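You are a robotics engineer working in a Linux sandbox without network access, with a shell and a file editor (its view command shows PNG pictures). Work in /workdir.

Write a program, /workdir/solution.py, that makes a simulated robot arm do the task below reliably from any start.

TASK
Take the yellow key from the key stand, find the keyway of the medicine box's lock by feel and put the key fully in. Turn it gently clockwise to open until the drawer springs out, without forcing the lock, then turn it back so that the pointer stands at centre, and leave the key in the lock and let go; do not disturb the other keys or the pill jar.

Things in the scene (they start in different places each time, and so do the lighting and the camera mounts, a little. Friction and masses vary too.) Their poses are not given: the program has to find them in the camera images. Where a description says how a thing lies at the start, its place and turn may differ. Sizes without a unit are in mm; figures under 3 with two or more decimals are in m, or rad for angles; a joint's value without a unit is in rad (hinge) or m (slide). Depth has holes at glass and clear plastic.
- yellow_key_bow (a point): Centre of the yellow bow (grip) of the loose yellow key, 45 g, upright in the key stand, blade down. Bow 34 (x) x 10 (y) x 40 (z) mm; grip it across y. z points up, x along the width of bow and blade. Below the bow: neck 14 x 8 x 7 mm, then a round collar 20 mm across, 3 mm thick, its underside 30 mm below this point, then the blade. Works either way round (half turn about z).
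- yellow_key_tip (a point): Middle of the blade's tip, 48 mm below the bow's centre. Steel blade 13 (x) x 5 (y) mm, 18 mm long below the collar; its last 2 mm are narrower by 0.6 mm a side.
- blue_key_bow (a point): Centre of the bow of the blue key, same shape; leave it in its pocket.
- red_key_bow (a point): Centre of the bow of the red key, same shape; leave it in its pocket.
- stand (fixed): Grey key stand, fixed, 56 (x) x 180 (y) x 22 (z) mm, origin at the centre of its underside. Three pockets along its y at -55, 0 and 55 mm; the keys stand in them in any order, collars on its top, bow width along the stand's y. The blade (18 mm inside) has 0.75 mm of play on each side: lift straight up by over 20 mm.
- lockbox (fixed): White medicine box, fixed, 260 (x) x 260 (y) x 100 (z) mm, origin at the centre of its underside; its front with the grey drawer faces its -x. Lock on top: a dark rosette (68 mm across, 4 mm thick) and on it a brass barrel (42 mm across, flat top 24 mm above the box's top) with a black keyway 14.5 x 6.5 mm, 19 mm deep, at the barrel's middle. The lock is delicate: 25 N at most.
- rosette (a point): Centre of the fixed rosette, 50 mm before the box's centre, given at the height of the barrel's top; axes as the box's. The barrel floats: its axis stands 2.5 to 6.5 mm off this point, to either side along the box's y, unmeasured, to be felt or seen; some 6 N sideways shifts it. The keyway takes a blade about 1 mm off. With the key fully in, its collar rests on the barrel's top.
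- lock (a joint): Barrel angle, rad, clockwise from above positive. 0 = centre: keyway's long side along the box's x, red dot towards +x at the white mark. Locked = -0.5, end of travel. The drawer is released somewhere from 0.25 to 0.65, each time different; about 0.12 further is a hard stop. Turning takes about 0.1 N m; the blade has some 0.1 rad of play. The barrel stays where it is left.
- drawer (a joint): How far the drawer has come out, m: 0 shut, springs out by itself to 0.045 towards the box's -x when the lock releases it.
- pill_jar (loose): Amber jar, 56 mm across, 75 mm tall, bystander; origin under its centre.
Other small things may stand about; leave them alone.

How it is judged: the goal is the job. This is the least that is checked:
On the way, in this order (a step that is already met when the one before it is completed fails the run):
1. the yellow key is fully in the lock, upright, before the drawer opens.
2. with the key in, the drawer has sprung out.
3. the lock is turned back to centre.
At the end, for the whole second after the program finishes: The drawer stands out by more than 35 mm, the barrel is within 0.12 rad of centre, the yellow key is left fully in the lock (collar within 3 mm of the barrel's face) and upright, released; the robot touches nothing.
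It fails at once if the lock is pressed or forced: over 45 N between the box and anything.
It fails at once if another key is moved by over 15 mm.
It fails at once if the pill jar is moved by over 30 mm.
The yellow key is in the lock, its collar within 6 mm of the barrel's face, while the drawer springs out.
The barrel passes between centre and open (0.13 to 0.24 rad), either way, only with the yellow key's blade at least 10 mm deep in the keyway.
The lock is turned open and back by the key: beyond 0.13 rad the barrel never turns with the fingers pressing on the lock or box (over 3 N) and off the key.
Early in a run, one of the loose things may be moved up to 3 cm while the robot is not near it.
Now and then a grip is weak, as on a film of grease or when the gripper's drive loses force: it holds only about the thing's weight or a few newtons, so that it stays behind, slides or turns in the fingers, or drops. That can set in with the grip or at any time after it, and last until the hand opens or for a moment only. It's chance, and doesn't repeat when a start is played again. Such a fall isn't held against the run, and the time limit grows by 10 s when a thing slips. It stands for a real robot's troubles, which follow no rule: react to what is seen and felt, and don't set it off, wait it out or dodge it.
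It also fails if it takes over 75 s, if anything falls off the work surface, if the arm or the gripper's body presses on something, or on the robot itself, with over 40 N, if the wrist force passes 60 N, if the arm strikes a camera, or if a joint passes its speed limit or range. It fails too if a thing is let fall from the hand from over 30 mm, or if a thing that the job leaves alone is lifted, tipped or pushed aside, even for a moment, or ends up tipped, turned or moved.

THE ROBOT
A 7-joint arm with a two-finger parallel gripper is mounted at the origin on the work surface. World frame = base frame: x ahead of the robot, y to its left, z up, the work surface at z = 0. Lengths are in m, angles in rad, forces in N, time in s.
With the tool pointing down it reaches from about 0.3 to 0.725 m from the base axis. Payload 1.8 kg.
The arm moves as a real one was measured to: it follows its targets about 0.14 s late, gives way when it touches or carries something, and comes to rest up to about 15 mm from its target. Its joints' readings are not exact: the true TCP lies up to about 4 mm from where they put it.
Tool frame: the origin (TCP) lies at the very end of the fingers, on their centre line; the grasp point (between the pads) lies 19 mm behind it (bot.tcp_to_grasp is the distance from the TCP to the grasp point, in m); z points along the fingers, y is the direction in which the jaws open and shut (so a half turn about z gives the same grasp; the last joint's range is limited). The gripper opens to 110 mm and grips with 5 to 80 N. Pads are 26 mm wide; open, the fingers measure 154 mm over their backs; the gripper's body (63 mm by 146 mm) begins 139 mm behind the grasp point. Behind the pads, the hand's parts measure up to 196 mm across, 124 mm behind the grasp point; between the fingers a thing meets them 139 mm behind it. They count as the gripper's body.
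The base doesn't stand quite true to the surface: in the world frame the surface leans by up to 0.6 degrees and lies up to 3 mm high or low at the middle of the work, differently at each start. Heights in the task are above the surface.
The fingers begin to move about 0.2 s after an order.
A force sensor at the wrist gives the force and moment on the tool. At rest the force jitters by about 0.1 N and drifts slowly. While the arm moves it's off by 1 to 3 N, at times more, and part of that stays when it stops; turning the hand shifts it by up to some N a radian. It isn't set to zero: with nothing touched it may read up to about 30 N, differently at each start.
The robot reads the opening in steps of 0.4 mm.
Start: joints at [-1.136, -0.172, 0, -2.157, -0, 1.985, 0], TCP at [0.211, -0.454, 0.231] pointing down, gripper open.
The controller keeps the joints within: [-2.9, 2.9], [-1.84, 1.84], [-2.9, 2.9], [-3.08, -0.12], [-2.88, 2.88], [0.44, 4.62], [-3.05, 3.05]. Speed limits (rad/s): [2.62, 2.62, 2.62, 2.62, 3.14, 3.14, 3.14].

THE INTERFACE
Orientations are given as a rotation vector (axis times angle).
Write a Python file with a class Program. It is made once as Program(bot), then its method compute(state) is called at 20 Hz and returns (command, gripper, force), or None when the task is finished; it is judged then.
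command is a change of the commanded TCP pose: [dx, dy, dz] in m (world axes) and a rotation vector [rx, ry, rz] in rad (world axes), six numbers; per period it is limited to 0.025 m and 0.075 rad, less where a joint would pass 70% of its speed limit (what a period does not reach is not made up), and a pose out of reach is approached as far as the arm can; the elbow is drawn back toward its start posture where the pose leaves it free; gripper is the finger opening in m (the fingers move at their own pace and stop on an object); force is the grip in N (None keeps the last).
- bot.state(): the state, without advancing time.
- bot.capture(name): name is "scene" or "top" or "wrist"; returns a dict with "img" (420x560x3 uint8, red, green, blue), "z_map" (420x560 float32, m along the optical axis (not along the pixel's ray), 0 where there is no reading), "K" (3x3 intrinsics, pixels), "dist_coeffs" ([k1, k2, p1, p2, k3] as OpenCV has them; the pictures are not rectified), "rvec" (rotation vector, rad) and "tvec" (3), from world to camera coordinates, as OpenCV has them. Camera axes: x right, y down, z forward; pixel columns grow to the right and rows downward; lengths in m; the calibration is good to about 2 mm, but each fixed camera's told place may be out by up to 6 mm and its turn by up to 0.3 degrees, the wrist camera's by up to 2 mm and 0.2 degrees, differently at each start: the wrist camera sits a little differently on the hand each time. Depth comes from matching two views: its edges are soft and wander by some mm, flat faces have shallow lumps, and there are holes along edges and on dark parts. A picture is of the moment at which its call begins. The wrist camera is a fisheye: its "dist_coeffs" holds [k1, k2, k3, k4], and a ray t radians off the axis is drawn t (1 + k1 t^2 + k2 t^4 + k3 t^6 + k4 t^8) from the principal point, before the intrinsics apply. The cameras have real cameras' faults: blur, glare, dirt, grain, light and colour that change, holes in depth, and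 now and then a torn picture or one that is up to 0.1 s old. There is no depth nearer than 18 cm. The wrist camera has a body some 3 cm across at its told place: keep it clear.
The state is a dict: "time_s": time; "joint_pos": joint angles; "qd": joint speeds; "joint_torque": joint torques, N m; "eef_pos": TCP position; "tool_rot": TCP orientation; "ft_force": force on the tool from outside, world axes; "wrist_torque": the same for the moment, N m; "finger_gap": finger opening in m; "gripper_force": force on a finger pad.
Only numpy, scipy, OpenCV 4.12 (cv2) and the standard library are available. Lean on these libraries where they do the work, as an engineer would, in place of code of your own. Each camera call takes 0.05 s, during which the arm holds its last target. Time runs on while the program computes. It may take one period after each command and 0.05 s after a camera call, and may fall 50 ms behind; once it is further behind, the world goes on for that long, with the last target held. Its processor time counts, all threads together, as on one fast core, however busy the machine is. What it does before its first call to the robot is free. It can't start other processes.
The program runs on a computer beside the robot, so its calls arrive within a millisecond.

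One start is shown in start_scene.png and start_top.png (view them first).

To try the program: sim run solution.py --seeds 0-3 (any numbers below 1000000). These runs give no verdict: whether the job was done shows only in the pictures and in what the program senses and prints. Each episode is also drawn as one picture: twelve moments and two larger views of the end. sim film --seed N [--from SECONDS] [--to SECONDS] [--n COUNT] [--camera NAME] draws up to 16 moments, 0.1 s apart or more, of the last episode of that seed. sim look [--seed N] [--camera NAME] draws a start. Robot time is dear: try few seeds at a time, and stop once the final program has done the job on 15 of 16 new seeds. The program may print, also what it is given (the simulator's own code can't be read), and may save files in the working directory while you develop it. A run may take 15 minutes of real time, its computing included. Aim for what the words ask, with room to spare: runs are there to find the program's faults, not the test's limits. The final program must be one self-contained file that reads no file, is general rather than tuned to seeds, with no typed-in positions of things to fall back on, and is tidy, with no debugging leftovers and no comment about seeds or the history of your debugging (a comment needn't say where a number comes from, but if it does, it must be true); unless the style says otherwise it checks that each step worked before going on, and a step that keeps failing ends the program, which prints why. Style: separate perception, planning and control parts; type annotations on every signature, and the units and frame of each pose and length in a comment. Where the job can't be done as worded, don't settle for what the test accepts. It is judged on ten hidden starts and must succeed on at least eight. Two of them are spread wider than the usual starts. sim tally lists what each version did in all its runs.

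View /workdir/start_scene.png

View /workdir/start_top.png

```bash
cd /workdir; ls -la; sim --help; sim run --help; sim film --help; sim look --help; nproc; python3 -V
```

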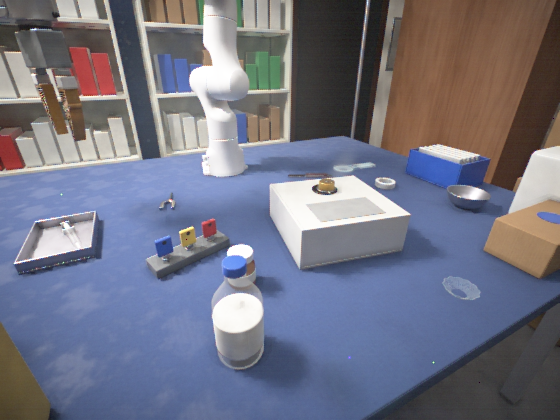

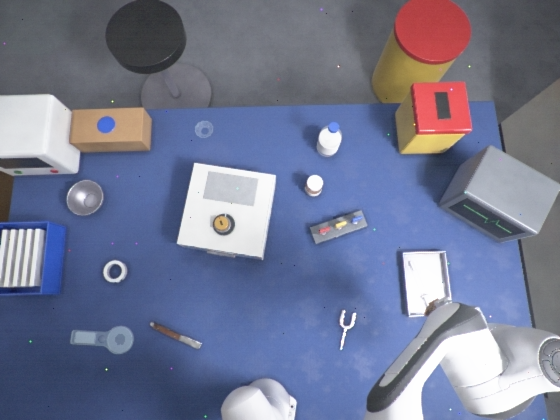

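```text
total 608
drwxr-xr-x  3 agent agent   4096 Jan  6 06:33 .
drwxr-xr-x 23 root  root    4096 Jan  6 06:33 ..
drwxr-xr-x  2 agent agent   4096 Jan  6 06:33 pics
-rw-r--r--  1 agent agent 319289 Jan  1  1970 start_scene.png
-rw-r--r--  1 agent agent 289093 Jan  1  1970 start_top.png
usage: sim [-h] {run,look,film,tally} ...

positional arguments:
  {run,look,film,tally}

options:
  -h, --help            show this help message and exit
usage: sim run [-h] [--seeds SEEDS] [--film] program

positional arguments:
  program

options:
  -h, --help     show this help message and exit
  --seeds SEEDS
  --film
usage: sim film [-h] [--seed SEED] [--from START] [--to STOP] [--n N]
                [--camera CAMERA]

options:
  -h, --help       show this help message and exit
  --seed SEED
  --from START
  --to STOP
  --n N
  --camera CAMERA
usage: sim look [-h] [--seed SEED] [--camera CAMERA]

options:
  -h, --help       show this help message and exit
  --seed SEED
  --camera CAMERA
4
Python 3.13.15
```

```bash
cd /workdir; for s in 1 2 3 4 5 6; do sim look --seed $s --camera top; done; sim look --seed 1 --camera wrist; ls pics; sim tally; python3 -c "import cv2,scipy,numpy;print(cv2.__version__,scipy.__version__,numpy.__version__)"; pip list 2>/dev/null
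```

```text
picture: /workdir/pics/look_1.png
picture: /workdir/pics/look_2.png
picture: /workdir/pics/look_3.png
picture: /workdir/pics/look_4.png
picture: /workdir/pics/look_5.png
picture: /workdir/pics/look_6.png
picture: /workdir/pics/look_7.png
look_1.png
look_2.png
look_3.png
look_4.png
look_5.png
look_6.png
look_7.png
no runs yet
4.12.0 1.16.1 2.3.5
```

```bash
cd /workdir; python3 -c "
import cv2,numpy as np
im=[cv2.imread(f'pics/look_{i}.png') for i in range(1,8)]
print([i.shape for i in im])
cv2.imwrite('m.png',np.vstack([np.hstack(im[0:3]),np.hstack(im[3:6])]))"
```

View /workdir/m.png

View /workdir/pics/look_7.png

```text
[(420, 560, 3), (420, 560, 3), (420, 560, 3), (420, 560, 3), (420, 560, 3), (420, 560, 3), (420, 560, 3)]
```

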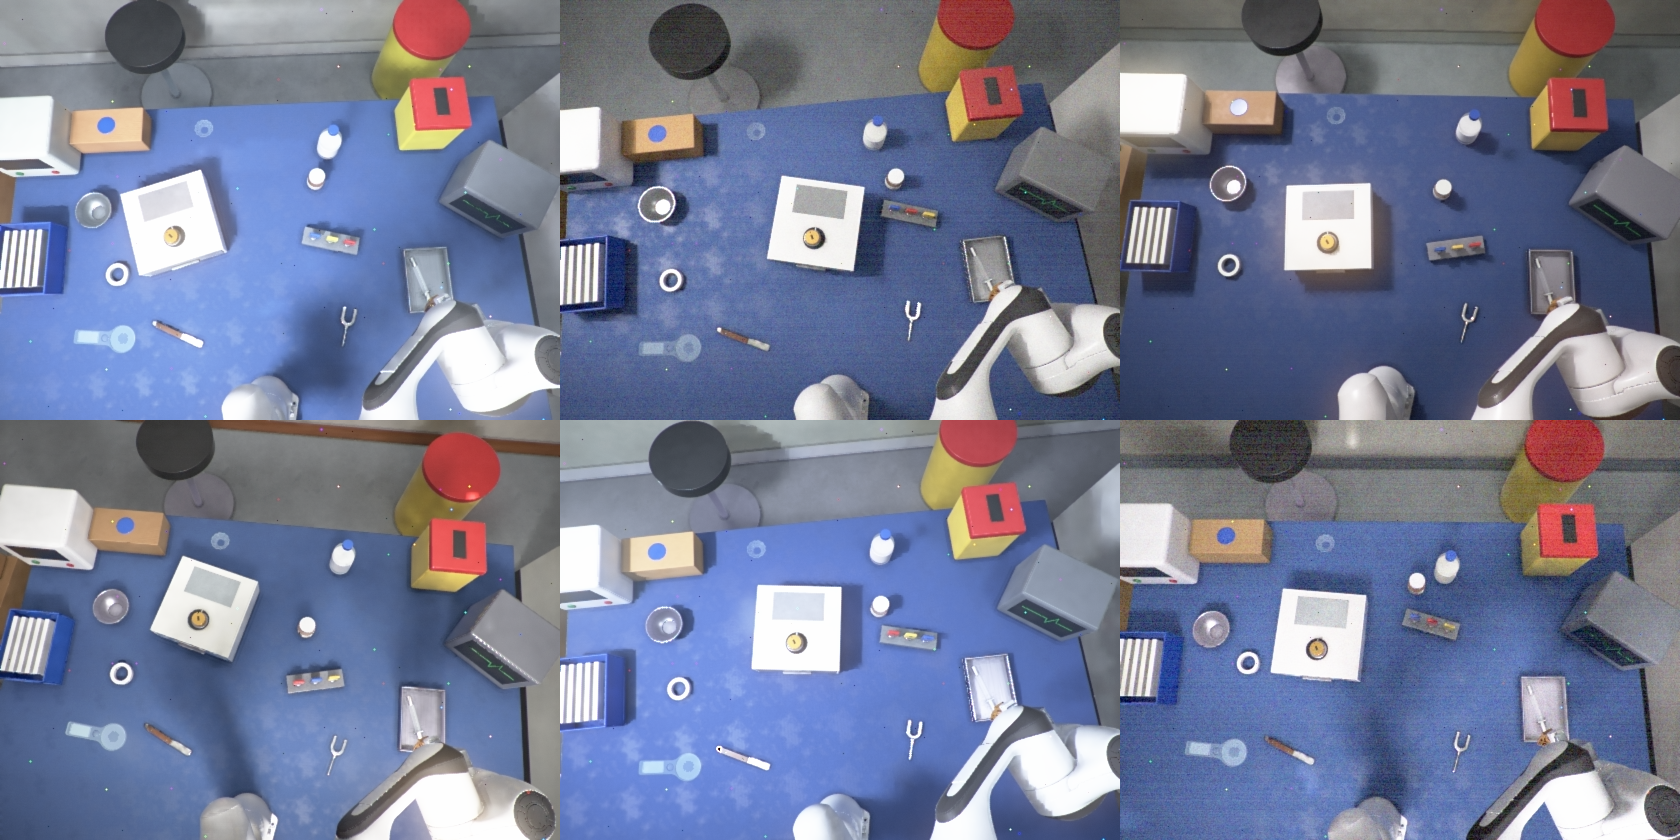

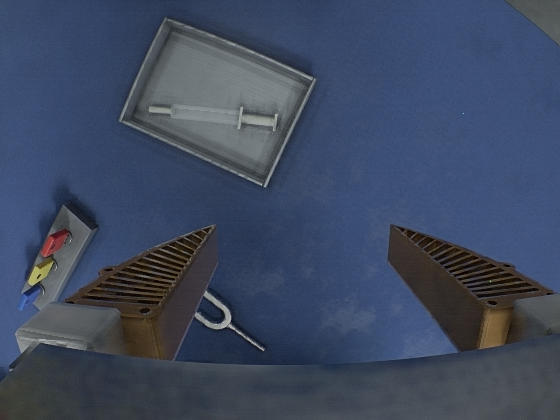

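```bash
cd /workdir; mkdir -p d; cat > grab.py <<'E'
import numpy as np, pickle, os, time
class Program:
    def __init__(s,bot):
        s.bot=bot
        d={n:[bot.capture(n) for _ in range(2)] for n in("top","scene","wrist")}
        d['state']=bot.state()
        print(d['state'],bot.tcp_to_grasp,[a for a in dir(bot) if a[0]!='_'])
        for n in("top","scene","wrist"): print(n,{k:v for k,v in d[n][0].items() if k not in('img','z_map')})
        pickle.dump(d,open(f'/workdir/d/start_{time.time_ns()}.pkl','wb'))
    def compute(s,st): return None
E
sim run grab.py --seeds 0-5; ls d pics
```

```text
seed 0: ran (1.6 s)
  peaks (forces smoothed over 0.04 s; joint_speed as a share of its limit): {'wrist_N': 0.05, 'joint_speed': 0.0}
  printed:
    {'time_s': 0.3, 'joint_pos': array([-1.13600009e+00, -1.72383070e-01,  1.50534030e-05, -2.15716879e+00,
           -1.37056926e-06,  1.98514513e+00, -1.29618265e-06]), 'qd': array([ 2.70611908e-04, -7.99534810e-04, -2.64535950e-05,  1.39508779e-04,
           -1.57353379e-04,  7.78090255e-05,  8.66185996e-04]), 'joint_torque': array([ -0.10634417, -26.96454295,  -0.2277103 ,  25.25558972,
             0.70378717,   2.69103892,  -0.05250227]), 'eef_pos': array([ 0.21059643, -0.45342664,  0.23126037]), 'tool_rot': array([ 2.64814351e+00, -1.68988314e+00,  4.72644580e-04]), 'ft_force': array([  3.5140493 ,   6.77904394, -11.44433216]), 'wrist_torque': array([ 0.22109146, -0.0214351 ,  0.06065417]), 'gripper_force': 0.0, 'finger_gap': 0.11032} 0.0189 ['PlanningError', 'capture', 'state', 'tcp_to_grasp']
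    top {'K': array([[379.93375,   0.     , 279.43   ],
           [  0.     , 379.435  , 208.17   ],
           [  0.     ,   0.     ,   1.     ]]), 'dist_coeffs': array([-0.05131,  0.06301, -0.00028,  0.00131, -0.0217 ]), 'rvec': array([ 2.0814856 , -2.13731781,  0.2147248 ]), 'tvec': array([-0.05231566,  0.58145515,  1.12256672])}
    scene {'K': array([[288.98333333,   0.        , 279.5       ],
           [  0.        , 288.98333333, 209.5       ],
           [  0.        ,   0.        ,   1.        ]]), 'dist_coeffs': array([-0.0033,  0.0014,  0.    ,  0.    ,  0.    ]), 'rvec': array([ 1.8166018 ,  1.11763038, -0.65626366]), 'tvec': array([-0.20788774, -0.16698267,  1.17446599])}
    wrist {'K': array([[366.8875,   0.    , 279.5   ],
           [  0.    , 366.625 , 209.5   ],
           [  0.    ,   0.    ,   1.    ]]), 'dist_coeffs': array([-0.012,  0.   ,  0.   ,  0.   ]), 'rvec': array([-0.6671654 ,  3.00912788,  0.31064807]), 'tvec': array([0.01599683, 0.46306862, 0.55867379])}
seed 1: ran (1.6 s)
  peaks (forces smoothed over 0.04 s; joint_speed as a share of its limit): {'wrist_N': 0.04, 'joint_speed': 0.0}
  printed:
    {'time_s': 0.3, 'joint_pos': array([-1.13600086e+00, -1.72387774e-01,  9.63871929e-06, -2.15717050e+00,
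           -2.00683995e-06,  1.98514444e+00,  2.19605716e-06]), 'qd': array([-3.57446928e-04,  7.49796946e-05,  3.26411648e-04,  1.68054044e-04,
            6.23295988e-04,  4.70625251e-04, -6.02092349e-04]), 'joint_torque': array([  0.20811495, -27.0555529 ,   0.11971143,  25.19969264,
             0.72286166,   2.69263308,  -0.02935915]), 'eef_pos': array([ 0.21059338, -0.45342752,  0.23126186]), 'tool_rot': array([ 2.64813482e+00, -1.68989500e+00,  4.75989072e-04]), 'ft_force': array([ 0.76928768, -6.81053385, -2.96029545]), 'wrist_torque': array([ 0.01350362, -0.00541475,  0.00705513]), 'gripper_force': 0.0, 'finger_gap': 0.11032} 0.0189 ['PlanningError', 'capture', 'state', 'tcp_to_grasp']
    top {'K': array([[379.93375,   0.     , 279.43   ],
           [  0.     , 379.435  , 208.17   ],
           [  0.     ,   0.     ,   1.     ]]), 'dist_coeffs': array([-0.05131,  0.06301, -0.00028,  0.00131, -0.0217 ]), 'rvec': array([ 2.06603166, -2.15293088,  0.21529786]), 'tvec': array([-0.02839348,  0.5782567 ,  1.14386364])}
    scene {'K': array([[288.98333333,   0.        , 279.5       ],
           [  0.        , 288.98333333, 209.5       ],
           [  0.        ,   0.        ,   1.        ]]), 'dist_coeffs': array([-0.0033,  0.0014,  0.    ,  0.    ,  0.    ]), 'rvec': array([ 1.78552586,  1.04581672, -0.6624625 ]), 'tvec': array([-0.23722119, -0.13747559,  1.16893009])}
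    wrist {'K': array([[366.8875,   0.    , 279.5   ],
           [  0.    , 366.625 , 209.5   ],
           [  0.    ,   0.    ,   1.    ]]), 'dist_coeffs': array([-0.012,  0.   ,  0.   ,  0.   ]), 'rvec': array([-0.66715714,  3.00913153,  0.31064797]), 'tvec': array([0.0159978 , 0.46306868, 0.55867377])}
seed 2: ran (1.6 s)
  peaks (forces smoothed over 0.04 s; joint_speed as a share of its limit): {'wrist_N': 0.05, 'joint_speed': 0.0}
  printed:
    {'time_s': 0.3, 'joint_pos': array([-1.13600151e+00, -1.72383921e-01,  2.05603864e-05, -2.15716954e+00,
           -6.69736853e-07,  1.98514353e+00,  7.51857765e-07]), 'qd': array([-2.51519085e-05, -1.82474795e-04,  3.86960531e-04, -1.76132648e-04,
            2.25237158e-04,  3.71888331e-04, -1.09251810e-04]), 'joint_torque': array([ -0.12941853, -26.95844302,  -0.31688308,  25.19015396,
             0.77553777,   2.70205701,  -0.04063529]), 'eef_pos': array([ 0.21059801, -0.45342504,  0.23126031]), 'tool_rot': array([ 2.64814539e+00, -1.68988123e+00,  4.70399787e-04]), 'ft_force': array([-0.15023532, -2.55073006, -9.80965314]), 'wrist_torque': array([ 0.07342336, -0.14010624,  0.03117885]), 'gripper_force': 0.0, 'finger_gap': 0.11032} 0.0189 ['PlanningError', 'capture', 'state', 'tcp_to_grasp']
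    top {'K': array([[379.93375,   0.     , 279.43   ],
           [  0.     , 379.435  , 208.17   ],
           [  0.     ,   0.     ,   1.     ]]), 'dist_coeffs': array([-0.05131,  0.06301, -0.00028,  0.00131, -0.0217 ]), 'rvec': array([ 1.99641333, -2.22049691,  0.23377126]), 'tvec': array([-0.00413915,  0.58602492,  1.14238825])}
    scene {'K': array([[288.98333333,   0.        , 279.5       ],
           [  0.        , 288.98333333, 209.5       ],
           [  0.        ,   0.        ,   1.        ]]), 'dist_coeffs': array([-0.0033,  0.0014,  0.    ,  0.    ,  0.    ]), 'rvec': array([ 1.81112743,  1.12546266, -0.69608847]), 'tvec': array([-0.18630216, -0.17633718,  1.18657559])}
    wrist {'K': array([[366.8875,   0.    , 279.5   ],
           [  0.    , 366.625 , 209.5   ],
           [  0.    ,   0.    ,   1.    ]]), 'dist_coeffs': array([-0.012,  0.   ,  0.   ,  0.   ]), 'rvec': array([-0.66717151,  3.00912511,  0.31064819]), 'tvec': array([0.01599797, 0.4630689 , 0.55867289])}
seed 3: ran (1.6 s)
  peaks (forces smoothed over 0.04 s; joint_speed as a share of its limit): {'wrist_N': 0.04, 'joint_speed': 0.0}
  printed:
    {'time_s': 0.3, 'joint_pos': array([-1.13600060e+00, -1.72386084e-01,  3.31456124e-05, -2.15717095e+00,
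            2.50408287e-08,  1.98514180e+00, -4.64563810e-07]), 'qd': array([ 8.87591733e-05, -8.91530838e-06, -2.57123121e-04, -8.50135920e-04,
           -6.77660324e-04, -4.91585035e-04, -1.46742206e-04]), 'joint_torque': array([-2.93358299e-01, -2.71747535e+01, -5.72864489e-01,  2.51733529e+01,
            7.38501351e-01,  2.71691295e+00, -2.51057133e-03]), 'eef_pos': array([ 0.21060361, -0.45342135,  0.23126056]), 'tool_rot': array([ 2.64815680e+00, -1.68986195e+00,  4.67818088e-04]), 'ft_force': array([3.17918029, 0.19802472, 0.48395629]), 'wrist_torque': array([ 0.00396857, -0.03995391,  0.02009501]), 'gripper_force': 0.0, 'finger_gap': 0.11032} 0.0189 ['PlanningError', 'capture', 'state', 'tcp_to_grasp']
    top {'K': array([[379.93375,   0.     , 279.43   ],
           [  0.     , 379.435  , 208.17   ],
           [  0.     ,   0.     ,   1.     ]]), 'dist_coeffs': array([-0.05131,  0.06301, -0.00028,  0.00131, -0.0217 ]), 'rvec': array([ 2.13957093, -2.09240447,  0.19135124]), 'tvec': array([-0.05327217,  0.55818191,  1.15336423])}
    scene {'K': array([[288.98333333,   0.        , 279.5       ],
           [  0.        , 288.98333333, 209.5       ],
           [  0.        ,   0.        ,   1.        ]]), 'dist_coeffs': array([-0.0033,  0.0014,  0.    ,  0.    ,  0.    ]), 'rvec': array([ 1.81978749,  1.11764743, -0.66600147]), 'tvec': array([-0.2001023 , -0.18474652,  1.18477127])}
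    wrist {'K': array([[366.8875,   0.    , 279.5   ],
           [  0.    , 366.625 , 209.5   ],
           [  0.    ,   0.    ,   1.    ]]), 'dist_coeffs': array([-0.012,  0.   ,  0.   ,  0.   ]), 'rvec': array([-0.66719234,  3.00911674,  0.31064644]), 'tvec': array([0.01599627, 0.46306732, 0.55867473])}
seed 4: ran (1.6 s)
  peaks (forces smoothed over 0.04 s; joint_speed as a share of its limit): {'wrist_N': 0.05, 'joint_speed': 0.0}
  printed:
    {'time_s': 0.3, 'joint_pos': array([-1.13600209e+00, -1.72385975e-01,  8.64506102e-06, -2.15717044e+00,
           -7.76330001e-07,  1.98514307e+00, -2.43236236e-08]), 'qd': array([ 1.82241218e-04,  9.00083760e-04, -5.72642641e-05,  1.97786067e-04,
            1.82196295e-04, -1.12955088e-04,  3.77501108e-04]), 'joint_torque': array([ 1.71513627e-01, -2.71057280e+01,  6.98495257e-03,  2.51871388e+01,
            6.96081605e-01,  2.71758929e+00, -1.34058870e-02]), 'eef_pos': array([ 0.21059244, -0.45342725,  0.23126086]), 'tool_rot': array([ 2.64813674e+00, -1.68989713e+00,  4.72954468e-04]), 'ft_force': array([-8.09965533, -1.09753458, -2.44153227]), 'wrist_torque': array([-0.04325868,  0.22407785,  0.05873454]), 'gripper_force': 0.0, 'finger_gap': 0.11032} 0.0189 ['PlanningError', 'capture', 'state', 'tcp_to_grasp']
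    top {'K': array([[379.93375,   0.     , 279.43   ],
           [  0.     , 379.435  , 208.17   ],
           [  0.     ,   0.     ,   1.     ]]), 'dist_coeffs': array([-0.05131,  0.06301, -0.00028,  0.00131, -0.0217 ]), 'rvec': array([ 2.19911585, -2.01276019,  0.21910945]), 'tvec': array([-0.09859853,  0.57323184,  1.14898497])}
    scene {'K': array([[288.98333333,   0.        , 279.5       ],
           [  0.        , 288.98333333, 209.5       ],
           [  0.        ,   0.        ,   1.        ]]), 'dist_coeffs': array([-0.0033,  0.0014,  0.    ,  0.    ,  0.    ]), 'rvec': array([ 1.78364867,  1.0940154 , -0.70667411]), 'tvec': array([-0.2104136 , -0.12416365,  1.18643224])}
    wrist {'K': array([[366.8875,   0.    , 279.5   ],
           [  0.    , 366.625 , 209.5   ],
           [  0.    ,   0.    ,   1.    ]]), 'dist_coeffs': array([-0.012,  0.   ,  0.   ,  0.   ]), 'rvec': array([-0.66715626,  3.00913188,  0.31064842]), 'tvec': array([0.0159977 , 0.46306801, 0.55867412])}
seed 5: ran (1.6 s)
  peaks (forces smoothed over 0.04 s; joint_speed as a share of its limit): {'wrist_N': 0.06, 'joint_speed': 0.0}
  printed:
    {'time_s': 0.3, 'joint_pos': array([-1.13600049e+00, -1.72383692e-01,  1.82814934e-05, -2.15717201e+00,
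           -1.05331695e-06,  1.98514847e+00,  8.77812995e-07]), 'qd': array([ 6.63715165e-05,  1.93766037e-04, -4.17991107e-05, -1.14005796e-05,
           -2.32864866e-04,  7.91645158e-04,  7.42571078e-04]), 'joint_torque': array([ -0.03870775, -26.88311783,  -0.29786858,  25.22742287,
             0.70298429,   2.67185332,  -0.02745243]), 'eef_pos': array([ 0.21059766, -0.45342591,  0.23125946]), 'tool_rot': array([ 2.64814339e+00, -1.68988218e+00,  4.73404599e-04]), 'ft_force': array([ 1.52895838, -8.01872297, -1.60901513]), 'wrist_torque': array([-0.5506401 , -0.04977699, -0.20442957]), 'gripper_force': 0.0, 'finger_gap': 0.11032} 0.0189 ['PlanningError', 'capture', 'state', 'tcp_to_grasp']
    top {'K': array([[379.93375,   0.     , 279.43   ],
           [  0.     , 379.435  , 208.17   ],
           [  0.     ,   0.     ,   1.     ]]), 'dist_coeffs': array([-0.05131,  0.06301, -0.00028,  0.00131, -0.0217 ]), 'rvec': array([ 1.99488009, -2.22622577,  0.21634469]), 'tvec': array([-0.00201402,  0.57336911,  1.13413561])}
    scene {'K': array([[288.98333333,   0.        , 279.5       ],
           [  0.        , 288.98333333, 209.5       ],
           [  0.        ,   0.        ,   1.        ]]), 'dist_coeffs': array([-0.0033,  0.0014,  0.    ,  0.    ,  0.    ]), 'rvec': array([ 1.78823964,  1.09541441, -0.64526542]), 'tvec': array([-0.22140185, -0.15470025,  1.17692023])}
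    wrist {'K': array([[366.8875,   0.    , 279.5   ],
           [  0.    , 366.625 , 209.5   ],
           [  0.    ,   0.    ,   1.    ]]), 'dist_coeffs': array([-0.012,  0.   ,  0.   ,  0.   ]), 'rvec': array([-0.66716852,  3.00912636,  0.31064858]), 'tvec': array([0.01599795, 0.46306928, 0.55867274])}
6 run
d:
start_1799217326550600282.pkl
start_1799217327976355098.pkl
start_1799217327989358601.pkl
start_1799217330878345975.pkl
start_1799217340132309614.pkl
start_1799217341343329595.pkl

pics:
look_1.png
look_2.png
look_3.png
look_4.png
look_5.png
look_6.png
look_7.png
```

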